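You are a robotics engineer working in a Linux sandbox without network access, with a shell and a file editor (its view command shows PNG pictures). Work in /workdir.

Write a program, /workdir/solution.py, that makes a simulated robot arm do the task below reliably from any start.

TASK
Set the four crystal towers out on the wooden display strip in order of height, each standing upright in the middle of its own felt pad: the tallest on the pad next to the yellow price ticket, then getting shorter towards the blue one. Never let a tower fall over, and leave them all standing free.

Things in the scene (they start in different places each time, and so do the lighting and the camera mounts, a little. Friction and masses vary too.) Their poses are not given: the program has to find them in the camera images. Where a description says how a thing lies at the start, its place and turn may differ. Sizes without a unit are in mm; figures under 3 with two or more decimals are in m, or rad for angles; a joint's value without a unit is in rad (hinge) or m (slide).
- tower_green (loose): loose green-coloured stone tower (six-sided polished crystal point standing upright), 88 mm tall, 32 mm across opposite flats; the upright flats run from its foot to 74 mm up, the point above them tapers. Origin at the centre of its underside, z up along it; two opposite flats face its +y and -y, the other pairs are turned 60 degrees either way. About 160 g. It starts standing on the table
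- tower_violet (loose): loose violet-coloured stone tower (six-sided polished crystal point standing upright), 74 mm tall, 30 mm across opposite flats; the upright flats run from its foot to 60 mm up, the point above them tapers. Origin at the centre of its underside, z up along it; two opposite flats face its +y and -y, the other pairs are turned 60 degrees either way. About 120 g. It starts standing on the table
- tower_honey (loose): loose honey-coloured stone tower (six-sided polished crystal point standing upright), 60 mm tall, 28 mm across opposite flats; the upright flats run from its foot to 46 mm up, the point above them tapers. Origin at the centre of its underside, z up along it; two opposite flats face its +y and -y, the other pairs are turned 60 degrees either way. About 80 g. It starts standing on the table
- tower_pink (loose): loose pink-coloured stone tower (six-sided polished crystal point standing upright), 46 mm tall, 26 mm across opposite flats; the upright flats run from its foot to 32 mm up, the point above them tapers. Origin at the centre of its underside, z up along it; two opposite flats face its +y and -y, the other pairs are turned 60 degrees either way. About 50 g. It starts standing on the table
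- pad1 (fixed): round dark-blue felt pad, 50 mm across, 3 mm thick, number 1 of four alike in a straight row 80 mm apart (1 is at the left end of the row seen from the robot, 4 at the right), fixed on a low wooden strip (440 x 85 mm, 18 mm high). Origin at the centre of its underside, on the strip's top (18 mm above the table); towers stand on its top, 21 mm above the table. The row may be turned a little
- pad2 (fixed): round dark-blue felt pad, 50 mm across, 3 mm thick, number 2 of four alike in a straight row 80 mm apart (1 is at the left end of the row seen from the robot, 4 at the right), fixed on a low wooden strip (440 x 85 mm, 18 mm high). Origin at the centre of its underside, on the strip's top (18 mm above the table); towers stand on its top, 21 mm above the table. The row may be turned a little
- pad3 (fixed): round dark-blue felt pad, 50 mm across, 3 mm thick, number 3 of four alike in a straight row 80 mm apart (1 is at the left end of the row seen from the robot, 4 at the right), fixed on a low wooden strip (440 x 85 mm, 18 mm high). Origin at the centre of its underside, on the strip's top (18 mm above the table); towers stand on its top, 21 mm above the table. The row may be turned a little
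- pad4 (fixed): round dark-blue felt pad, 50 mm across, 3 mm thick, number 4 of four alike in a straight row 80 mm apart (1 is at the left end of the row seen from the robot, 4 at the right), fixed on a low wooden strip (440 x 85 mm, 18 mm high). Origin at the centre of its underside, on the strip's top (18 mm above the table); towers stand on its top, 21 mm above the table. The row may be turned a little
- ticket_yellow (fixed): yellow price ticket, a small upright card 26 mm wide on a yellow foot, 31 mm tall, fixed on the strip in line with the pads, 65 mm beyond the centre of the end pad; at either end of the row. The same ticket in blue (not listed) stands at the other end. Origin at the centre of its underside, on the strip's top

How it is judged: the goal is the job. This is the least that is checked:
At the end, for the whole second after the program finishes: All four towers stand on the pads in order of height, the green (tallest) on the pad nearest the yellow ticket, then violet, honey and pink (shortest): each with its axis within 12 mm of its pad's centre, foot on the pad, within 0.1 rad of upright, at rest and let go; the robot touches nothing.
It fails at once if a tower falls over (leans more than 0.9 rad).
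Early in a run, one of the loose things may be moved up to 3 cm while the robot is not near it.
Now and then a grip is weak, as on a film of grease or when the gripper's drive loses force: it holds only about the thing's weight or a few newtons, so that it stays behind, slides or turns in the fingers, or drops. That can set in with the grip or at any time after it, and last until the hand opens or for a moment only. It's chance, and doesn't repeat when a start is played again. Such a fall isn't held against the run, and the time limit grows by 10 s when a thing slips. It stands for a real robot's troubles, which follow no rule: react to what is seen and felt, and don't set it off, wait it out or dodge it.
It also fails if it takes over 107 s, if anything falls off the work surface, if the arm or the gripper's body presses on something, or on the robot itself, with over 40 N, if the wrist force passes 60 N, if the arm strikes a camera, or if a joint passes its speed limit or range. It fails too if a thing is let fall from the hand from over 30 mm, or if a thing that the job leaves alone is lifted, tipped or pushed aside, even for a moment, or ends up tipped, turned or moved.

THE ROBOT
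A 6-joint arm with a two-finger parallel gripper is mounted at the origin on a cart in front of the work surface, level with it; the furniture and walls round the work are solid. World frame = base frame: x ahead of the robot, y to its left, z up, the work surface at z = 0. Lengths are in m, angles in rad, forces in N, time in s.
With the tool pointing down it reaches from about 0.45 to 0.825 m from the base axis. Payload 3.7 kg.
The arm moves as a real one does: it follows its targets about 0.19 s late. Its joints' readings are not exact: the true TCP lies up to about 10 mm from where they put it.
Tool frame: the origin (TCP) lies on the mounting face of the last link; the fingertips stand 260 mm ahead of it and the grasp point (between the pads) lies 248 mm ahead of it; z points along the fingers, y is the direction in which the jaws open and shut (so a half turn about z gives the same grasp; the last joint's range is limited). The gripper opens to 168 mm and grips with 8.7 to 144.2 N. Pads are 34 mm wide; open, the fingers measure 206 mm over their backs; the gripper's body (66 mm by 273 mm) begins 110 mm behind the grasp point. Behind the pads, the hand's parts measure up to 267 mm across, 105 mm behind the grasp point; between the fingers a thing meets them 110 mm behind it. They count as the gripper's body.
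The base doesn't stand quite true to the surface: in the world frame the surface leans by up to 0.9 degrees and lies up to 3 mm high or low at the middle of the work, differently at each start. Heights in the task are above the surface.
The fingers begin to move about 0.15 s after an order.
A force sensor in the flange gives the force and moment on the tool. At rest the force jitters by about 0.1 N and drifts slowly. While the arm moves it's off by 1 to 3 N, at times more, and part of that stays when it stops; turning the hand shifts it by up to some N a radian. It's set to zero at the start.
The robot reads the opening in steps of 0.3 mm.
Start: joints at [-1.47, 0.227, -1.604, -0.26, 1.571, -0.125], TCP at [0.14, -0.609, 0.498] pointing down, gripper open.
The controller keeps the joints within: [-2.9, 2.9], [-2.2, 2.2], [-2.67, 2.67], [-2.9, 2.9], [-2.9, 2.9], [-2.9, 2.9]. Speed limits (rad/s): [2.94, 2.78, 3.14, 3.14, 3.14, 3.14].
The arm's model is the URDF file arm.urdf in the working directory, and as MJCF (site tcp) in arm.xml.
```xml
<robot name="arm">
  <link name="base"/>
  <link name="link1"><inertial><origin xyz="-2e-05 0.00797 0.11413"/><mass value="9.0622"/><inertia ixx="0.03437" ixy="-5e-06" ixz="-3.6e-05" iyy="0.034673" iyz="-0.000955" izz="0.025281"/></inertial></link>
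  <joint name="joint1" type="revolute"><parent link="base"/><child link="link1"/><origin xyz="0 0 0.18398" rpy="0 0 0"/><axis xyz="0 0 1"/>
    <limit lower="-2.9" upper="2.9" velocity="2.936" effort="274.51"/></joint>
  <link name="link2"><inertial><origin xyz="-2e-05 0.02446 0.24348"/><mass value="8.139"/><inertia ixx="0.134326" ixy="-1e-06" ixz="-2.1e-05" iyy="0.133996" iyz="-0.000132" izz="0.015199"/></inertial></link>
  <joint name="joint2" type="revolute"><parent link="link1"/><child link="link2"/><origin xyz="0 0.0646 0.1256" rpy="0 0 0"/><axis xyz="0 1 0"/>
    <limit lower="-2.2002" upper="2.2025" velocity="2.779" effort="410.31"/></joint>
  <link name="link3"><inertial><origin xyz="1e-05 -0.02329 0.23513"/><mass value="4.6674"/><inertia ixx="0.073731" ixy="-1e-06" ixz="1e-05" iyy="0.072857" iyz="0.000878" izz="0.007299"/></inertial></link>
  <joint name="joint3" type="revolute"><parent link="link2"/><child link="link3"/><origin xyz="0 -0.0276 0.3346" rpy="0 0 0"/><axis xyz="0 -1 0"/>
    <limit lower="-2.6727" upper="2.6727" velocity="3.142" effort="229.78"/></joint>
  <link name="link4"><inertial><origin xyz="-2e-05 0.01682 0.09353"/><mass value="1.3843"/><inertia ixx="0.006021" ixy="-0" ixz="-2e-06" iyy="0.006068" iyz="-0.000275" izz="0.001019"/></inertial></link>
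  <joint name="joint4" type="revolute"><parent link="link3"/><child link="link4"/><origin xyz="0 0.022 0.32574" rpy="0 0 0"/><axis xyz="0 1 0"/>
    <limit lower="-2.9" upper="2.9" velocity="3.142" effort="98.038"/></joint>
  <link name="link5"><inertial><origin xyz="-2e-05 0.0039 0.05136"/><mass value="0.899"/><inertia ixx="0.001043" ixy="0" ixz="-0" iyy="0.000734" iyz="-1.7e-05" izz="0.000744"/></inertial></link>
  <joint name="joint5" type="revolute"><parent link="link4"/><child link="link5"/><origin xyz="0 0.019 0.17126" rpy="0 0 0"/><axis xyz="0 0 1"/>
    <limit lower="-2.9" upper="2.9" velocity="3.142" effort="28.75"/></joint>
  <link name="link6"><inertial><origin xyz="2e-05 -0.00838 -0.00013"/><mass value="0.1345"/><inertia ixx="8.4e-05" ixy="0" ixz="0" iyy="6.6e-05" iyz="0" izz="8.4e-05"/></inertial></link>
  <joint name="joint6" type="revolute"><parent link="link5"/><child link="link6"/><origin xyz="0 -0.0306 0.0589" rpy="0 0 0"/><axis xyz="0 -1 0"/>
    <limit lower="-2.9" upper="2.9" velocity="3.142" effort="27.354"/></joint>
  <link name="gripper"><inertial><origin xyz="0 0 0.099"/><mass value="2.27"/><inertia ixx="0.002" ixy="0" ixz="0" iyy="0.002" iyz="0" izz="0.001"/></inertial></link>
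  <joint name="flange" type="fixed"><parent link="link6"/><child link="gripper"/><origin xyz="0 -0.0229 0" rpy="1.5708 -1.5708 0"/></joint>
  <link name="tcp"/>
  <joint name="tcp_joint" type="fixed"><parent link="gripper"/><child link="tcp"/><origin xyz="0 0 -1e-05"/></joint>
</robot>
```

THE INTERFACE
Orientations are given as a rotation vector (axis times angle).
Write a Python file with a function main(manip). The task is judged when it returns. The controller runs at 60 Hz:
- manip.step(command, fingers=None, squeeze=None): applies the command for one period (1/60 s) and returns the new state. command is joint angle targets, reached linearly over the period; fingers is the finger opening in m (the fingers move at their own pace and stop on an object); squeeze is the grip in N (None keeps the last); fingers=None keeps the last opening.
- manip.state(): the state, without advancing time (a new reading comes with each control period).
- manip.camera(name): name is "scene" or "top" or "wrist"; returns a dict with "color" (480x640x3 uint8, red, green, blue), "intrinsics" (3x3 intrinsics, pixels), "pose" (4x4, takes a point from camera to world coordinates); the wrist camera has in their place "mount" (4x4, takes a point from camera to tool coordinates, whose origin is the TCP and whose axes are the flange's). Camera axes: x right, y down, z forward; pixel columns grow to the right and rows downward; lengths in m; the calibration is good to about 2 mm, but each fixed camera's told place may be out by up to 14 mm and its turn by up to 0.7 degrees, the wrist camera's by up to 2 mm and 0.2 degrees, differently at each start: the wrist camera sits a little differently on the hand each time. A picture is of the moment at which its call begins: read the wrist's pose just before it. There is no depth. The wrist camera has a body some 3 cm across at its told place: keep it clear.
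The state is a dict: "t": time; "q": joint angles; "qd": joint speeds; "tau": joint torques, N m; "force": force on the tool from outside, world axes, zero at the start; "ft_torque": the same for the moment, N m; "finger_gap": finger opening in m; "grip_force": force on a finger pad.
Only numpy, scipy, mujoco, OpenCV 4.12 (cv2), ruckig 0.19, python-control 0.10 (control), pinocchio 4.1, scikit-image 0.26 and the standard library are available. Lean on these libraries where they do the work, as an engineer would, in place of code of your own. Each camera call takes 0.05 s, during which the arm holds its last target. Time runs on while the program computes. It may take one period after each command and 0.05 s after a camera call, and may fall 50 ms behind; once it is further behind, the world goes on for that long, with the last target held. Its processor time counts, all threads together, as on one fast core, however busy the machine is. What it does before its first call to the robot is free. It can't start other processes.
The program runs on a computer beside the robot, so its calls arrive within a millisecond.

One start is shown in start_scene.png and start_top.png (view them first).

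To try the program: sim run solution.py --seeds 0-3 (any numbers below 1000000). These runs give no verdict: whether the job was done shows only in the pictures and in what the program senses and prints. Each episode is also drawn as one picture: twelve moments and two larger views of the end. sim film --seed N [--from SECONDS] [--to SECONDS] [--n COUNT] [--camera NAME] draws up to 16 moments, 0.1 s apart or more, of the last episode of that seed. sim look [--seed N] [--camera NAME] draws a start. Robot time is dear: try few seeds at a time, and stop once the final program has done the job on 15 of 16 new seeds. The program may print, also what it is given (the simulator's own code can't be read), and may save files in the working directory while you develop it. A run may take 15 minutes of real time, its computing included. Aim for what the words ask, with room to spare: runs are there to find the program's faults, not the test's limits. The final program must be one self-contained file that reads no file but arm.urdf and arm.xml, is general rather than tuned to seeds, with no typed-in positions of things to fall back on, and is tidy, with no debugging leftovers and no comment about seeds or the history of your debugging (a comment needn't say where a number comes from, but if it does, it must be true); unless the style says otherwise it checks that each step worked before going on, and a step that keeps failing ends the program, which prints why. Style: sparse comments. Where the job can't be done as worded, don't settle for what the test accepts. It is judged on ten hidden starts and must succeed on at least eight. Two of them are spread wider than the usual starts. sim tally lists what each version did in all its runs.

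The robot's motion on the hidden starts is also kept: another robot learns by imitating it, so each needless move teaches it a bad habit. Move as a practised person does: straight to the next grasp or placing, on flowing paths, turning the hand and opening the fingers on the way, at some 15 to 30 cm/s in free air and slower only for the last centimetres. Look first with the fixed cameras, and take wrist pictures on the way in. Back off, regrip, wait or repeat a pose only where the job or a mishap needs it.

View /workdir/start_scene.png

View /workdir/start_top.png

```bash
cd /workdir; ls -la; cat arm.xml; sim --help; nproc; python -V
```

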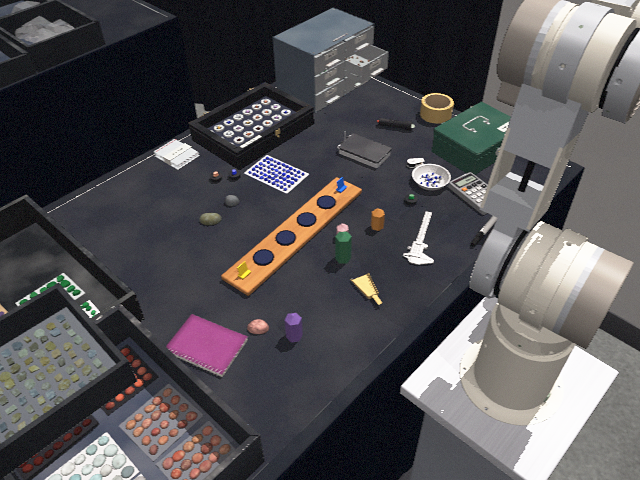

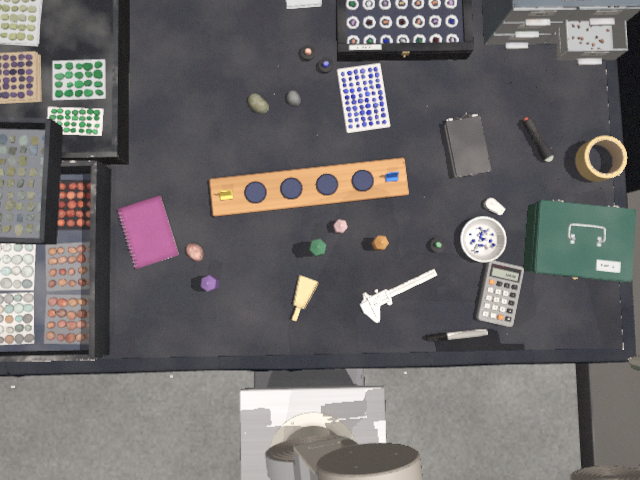

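```text
total 1068
drwxr-xr-x  3 agent agent   4096 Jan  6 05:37 .
drwxr-xr-x 23 root  root    4096 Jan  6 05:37 ..
-rw-r--r--  1 agent agent   3054 Jan  1  1970 arm.urdf
-rw-r--r--  1 agent agent   2088 Jan  1  1970 arm.xml
drwxr-xr-x  2 agent agent   4096 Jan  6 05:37 pics
-rw-r--r--  1 agent agent 578454 Jan  1  1970 start_scene.png
-rw-r--r--  1 agent agent 487595 Jan  1  1970 start_top.png
<mujoco model="arm">
  <compiler angle="radian" eulerseq="XYZ"/>
  <worldbody>
    <body name="link1" pos="0 0 0.18398" euler="0 0 0">
      <joint name="joint1" axis="0 0 1" range="-2.9 2.9" armature="11.4"/>
      <inertial pos="-2e-05 0.00797 0.11413" mass="9.0622" fullinertia="0.03437 0.034673 0.025281 -5e-06 -3.6e-05 -0.000955"/>
      <body name="link2" pos="0 0.0646 0.1256" euler="0 0 0">
        <joint name="joint2" axis="0 1 0" range="-2.2002 2.2025" armature="19.7"/>
        <inertial pos="-2e-05 0.02446 0.24348" mass="8.139" fullinertia="0.134326 0.133996 0.015199 -1e-06 -2.1e-05 -0.000132"/>
        <body name="link3" pos="0 -0.0276 0.3346" euler="0 0 0">
          <joint name="joint3" axis="0 -1 0" range="-2.6727 2.6727" armature="4.2"/>
          <inertial pos="1e-05 -0.02329 0.23513" mass="4.6674" fullinertia="0.073731 0.072857 0.007299 -1e-06 1e-05 0.000878"/>
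          <body name="link4" pos="0 0.022 0.32574" euler="0 0 0">
            <joint name="joint4" axis="0 1 0" range="-2.9 2.9" armature="0.714"/>
            <inertial pos="-2e-05 0.01682 0.09353" mass="1.3843" fullinertia="0.006021 0.006068 0.001019 -0 -2e-06 -0.000275"/>
            <body name="link5" pos="0 0.019 0.17126" euler="0 0 0">
              <joint name="joint5" axis="0 0 1" range="-2.9 2.9" armature="0.157"/>
              <inertial pos="-2e-05 0.0039 0.05136" mass="0.899" fullinertia="0.001043 0.000734 0.000744 0 -0 -1.7e-05"/>
              <body name="link6" pos="0 -0.0306 0.0589" euler="0 0 0">
                <joint name="joint6" axis="0 -1 0" range="-2.9 2.9" armature="0.141"/>
                <inertial pos="2e-05 -0.00838 -0.00013" mass="0.1345" fullinertia="8.4e-05 6.6e-05 8.4e-05 0 0 0"/>
                <body name="gripper" pos="0 -0.0229 0" euler="1.5708 -1.5708 0">
                  <inertial pos="0 0 0.099" mass="2.27" diaginertia="0.002 0.002 0.001"/>
                  <site name="tcp" pos="0 0 -1e-05"/>
                </body>
              </body>
            </body>
          </body>
        </body>
      </body>
    </body>
  </worldbody>
</mujoco>usage: sim [-h] {run,look,film,tally} ...

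positional arguments:
  {run,look,film,tally}

options:
  -h, --help            show this help message and exit
4
Python 3.13.15
```

```bash
cd /workdir; sim run --help; sim look --help; sim film --help; for s in 1 2 3 4 5 6; do sim look --seed $s --camera top; done; sim look --seed 1 --camera wrist; ls pics
```

```text
usage: sim run [-h] [--seeds SEEDS] [--film] program

positional arguments:
  program

options:
  -h, --help     show this help message and exit
  --seeds SEEDS
  --film
usage: sim look [-h] [--seed SEED] [--camera CAMERA]

options:
  -h, --help       show this help message and exit
  --seed SEED
  --camera CAMERA
usage: sim film [-h] [--seed SEED] [--from START] [--to STOP] [--n N]
                [--camera CAMERA]

options:
  -h, --help       show this help message and exit
  --seed SEED
  --from START
  --to STOP
  --n N
  --camera CAMERA
picture: /workdir/pics/look_1.png
picture: /workdir/pics/look_2.png
picture: /workdir/pics/look_3.png
picture: /workdir/pics/look_4.png
picture: /workdir/pics/look_5.png
picture: /workdir/pics/look_6.png
picture: /workdir/pics/look_7.png
look_1.png
look_2.png
look_3.png
look_4.png
look_5.png
look_6.png
look_7.png
```

```bash
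cd /workdir; python -c "
import cv2,numpy as np
im=[cv2.imread(f'pics/look_{i}.png') for i in range(1,8)]
print([i.shape for i in im])
cv2.imwrite('m.png',np.vstack([np.hstack(im[0:3]),np.hstack(im[3:6])]))"
```

View /workdir/m.png

View /workdir/pics/look_7.png

```text
[(480, 640, 3), (480, 640, 3), (480, 640, 3), (480, 640, 3), (480, 640, 3), (480, 640, 3), (480, 640, 3)]
```

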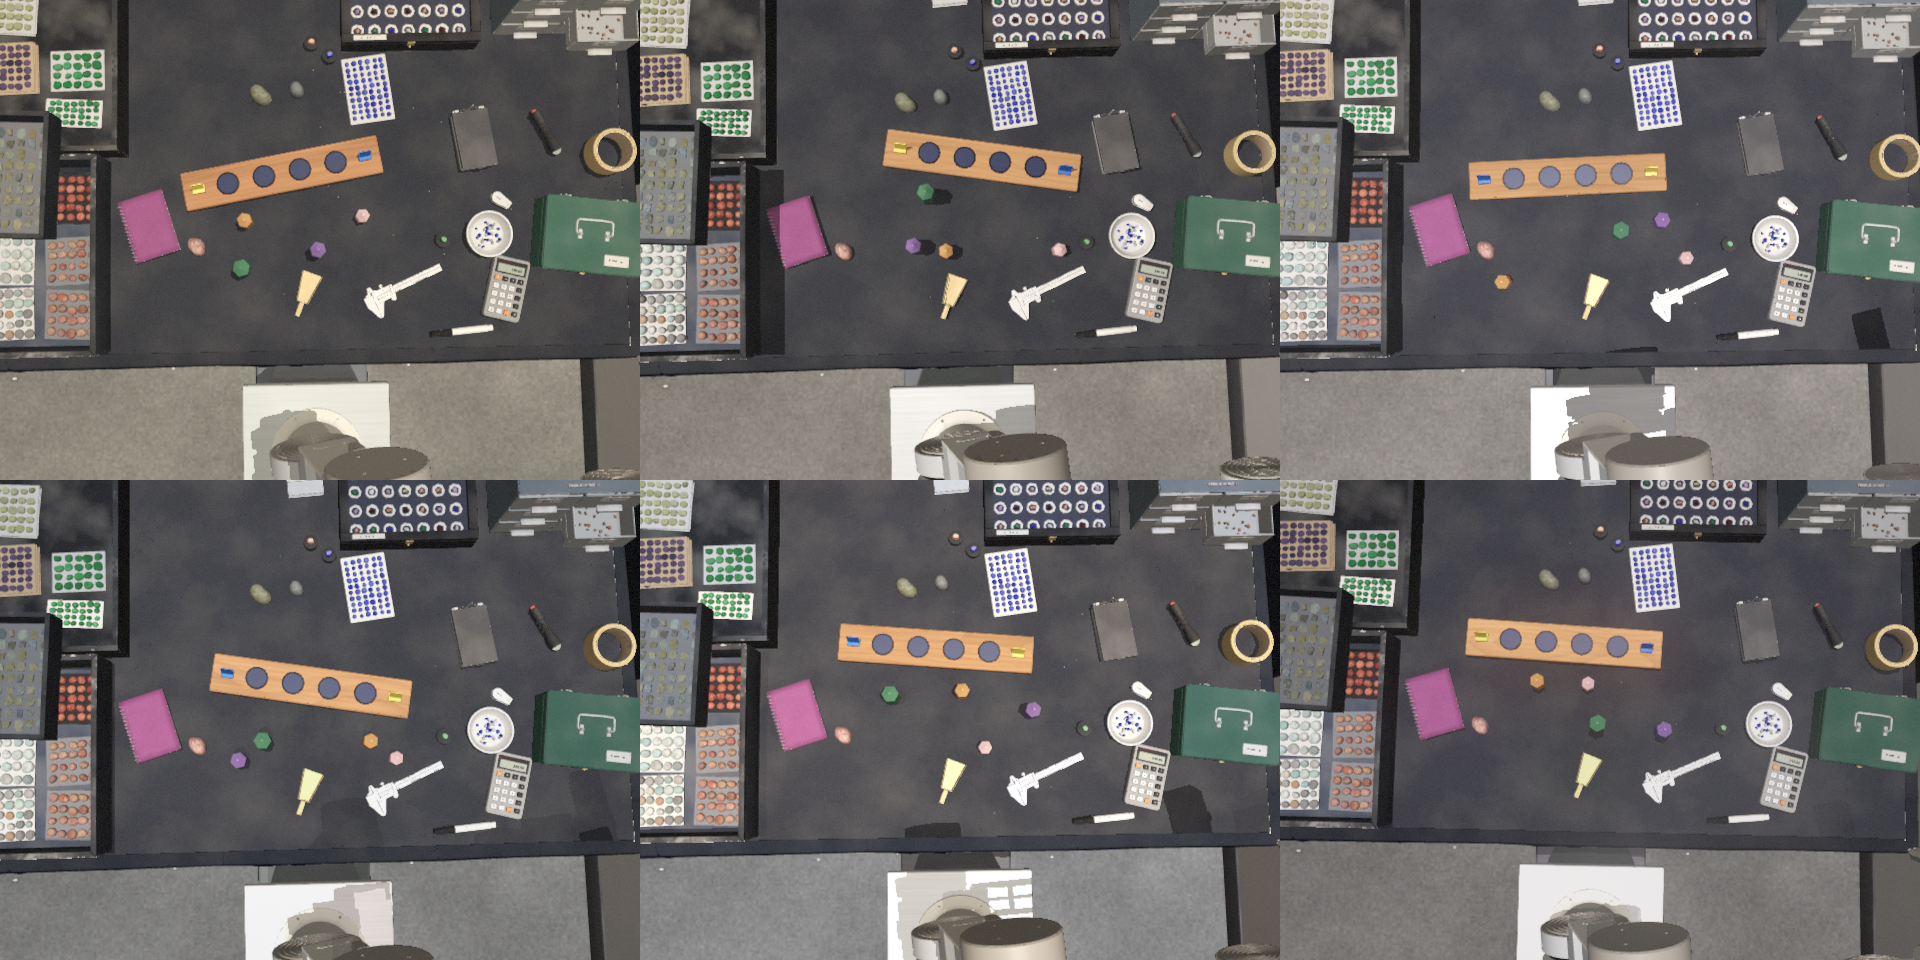

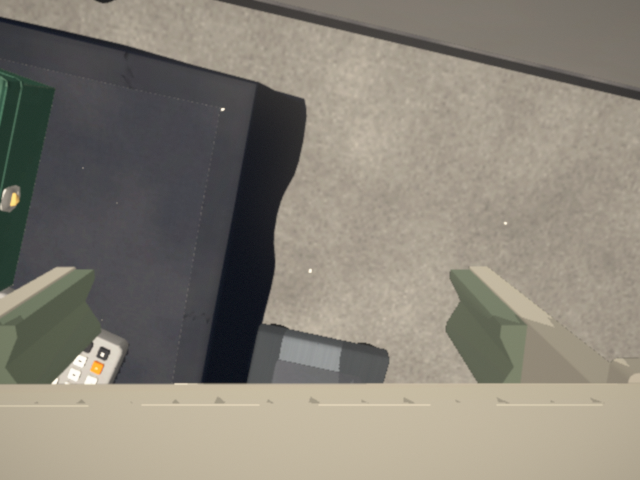

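```bash
cd /workdir; mkdir -p d; cat > probe.py <<'E'
import numpy as np, mujoco, pickle, time
from scipy.spatial.transform import Rotation as Rot
m=mujoco.MjModel.from_xml_path('arm.xml'); d=mujoco.MjData(m)
def fk(q):
    d.qpos[:]=q; mujoco.mj_kinematics(m,d); mujoco.mj_comPos(m,d)
    T=np.eye(4); T[:3,:3]=d.site_xmat[0].reshape(3,3); T[:3,3]=d.site_xpos[0]; return T
def main(manip):
    s=manip.state(); print(s); print(fk(s['q']))
    for n in ('top','scene','wrist'):
        c=manip.camera(n); print(n,{k:v for k,v in c.items() if k!='color'})
E
sim run probe.py --seeds 1
```

```text
seed 1: ran (1.45 s)
  peaks (forces smoothed over 0.04 s; joint_speed as a share of its limit): {'wrist_N': 0.03, 'joint_speed': 0.0}
  printed:
    {'t': 0.0, 'q': array([-1.47010351,  0.22723842, -1.60423057, -0.25953961,  1.57079765,
           -0.12508915]), 'qd': array([-0.0002918 ,  0.00048014, -0.00217286, -0.00018314,  0.00271735,
            0.00234256]), 'tau': array([  0.62448997, -44.53838433,  37.18533261,  -8.87141072,
             0.11388017,   0.05413648]), 'force': array([0., 0., 0.]), 'ft_torque': array([0.00495019, 0.00329993, 0.00186528]), 'grip_force': 0.0, 'finger_gap': 0.168163}
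    [[ 2.23864908e-01 -9.74620178e-01 -1.09001524e-04  1.39950801e-01]
     [-9.74619536e-01 -2.23864887e-01  1.12827269e-03 -6.09233690e-01]
     [-1.12403895e-03 -1.46345648e-04 -9.99999358e-01  4.97874291e-01]
     [ 0.00000000e+00  0.00000000e+00  0.00000000e+00  1.00000000e+00]]
    top {'intrinsics': array([[614.40120161,   0.        , 307.29483866],
           [  0.        , 614.40120161, 232.15526126],
           [  0.        ,   0.        ,   1.        ]]), 'pose': array([[-1.89903201e-02, -9.98803287e-01,  4.50706286e-02,
             4.10257070e-01],
           [-9.99818845e-01,  1.89131596e-02, -2.13784268e-03,
             3.13831053e-02],
           [ 1.28285630e-03, -4.51030621e-02, -9.98981515e-01,
             1.34892341e+00],
           [ 0.00000000e+00,  0.00000000e+00,  0.00000000e+00,
             1.00000000e+00]])}
    scene {'intrinsics': array([[594.29210055,   0.        , 320.05123287],
           [  0.        , 594.29210055, 238.48484585],
           [  0.        ,   0.        ,   1.        ]]), 'pose': array([[-0.71391589, -0.51598163,  0.47337836, -0.12259235],
           [-0.70022863,  0.52414096, -0.48472272,  0.70085005],
           [ 0.00199103, -0.67752433, -0.73549767,  1.03671895],
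           [ 0.        ,  0.        ,  0.        ,  1.        ]])}
    wrist {'intrinsics': array([[487.18990268,   0.        , 309.98047499],
           [  0.        , 487.18990268, 240.98631307],
           [  0.        ,   0.        ,   1.        ]]), 'mount': array([[-3.40444773e-05, -9.67868947e-01, -2.51455164e-01,
             8.62342413e-02],
           [ 9.99999712e-01,  1.57687853e-04, -7.42341658e-04,
             1.74720674e-02],
           [ 7.58140864e-04, -2.51455117e-01,  9.67868663e-01,
             4.04822539e-02],
           [ 0.00000000e+00,  0.00000000e+00,  0.00000000e+00,
             1.00000000e+00]])}
1 run
```

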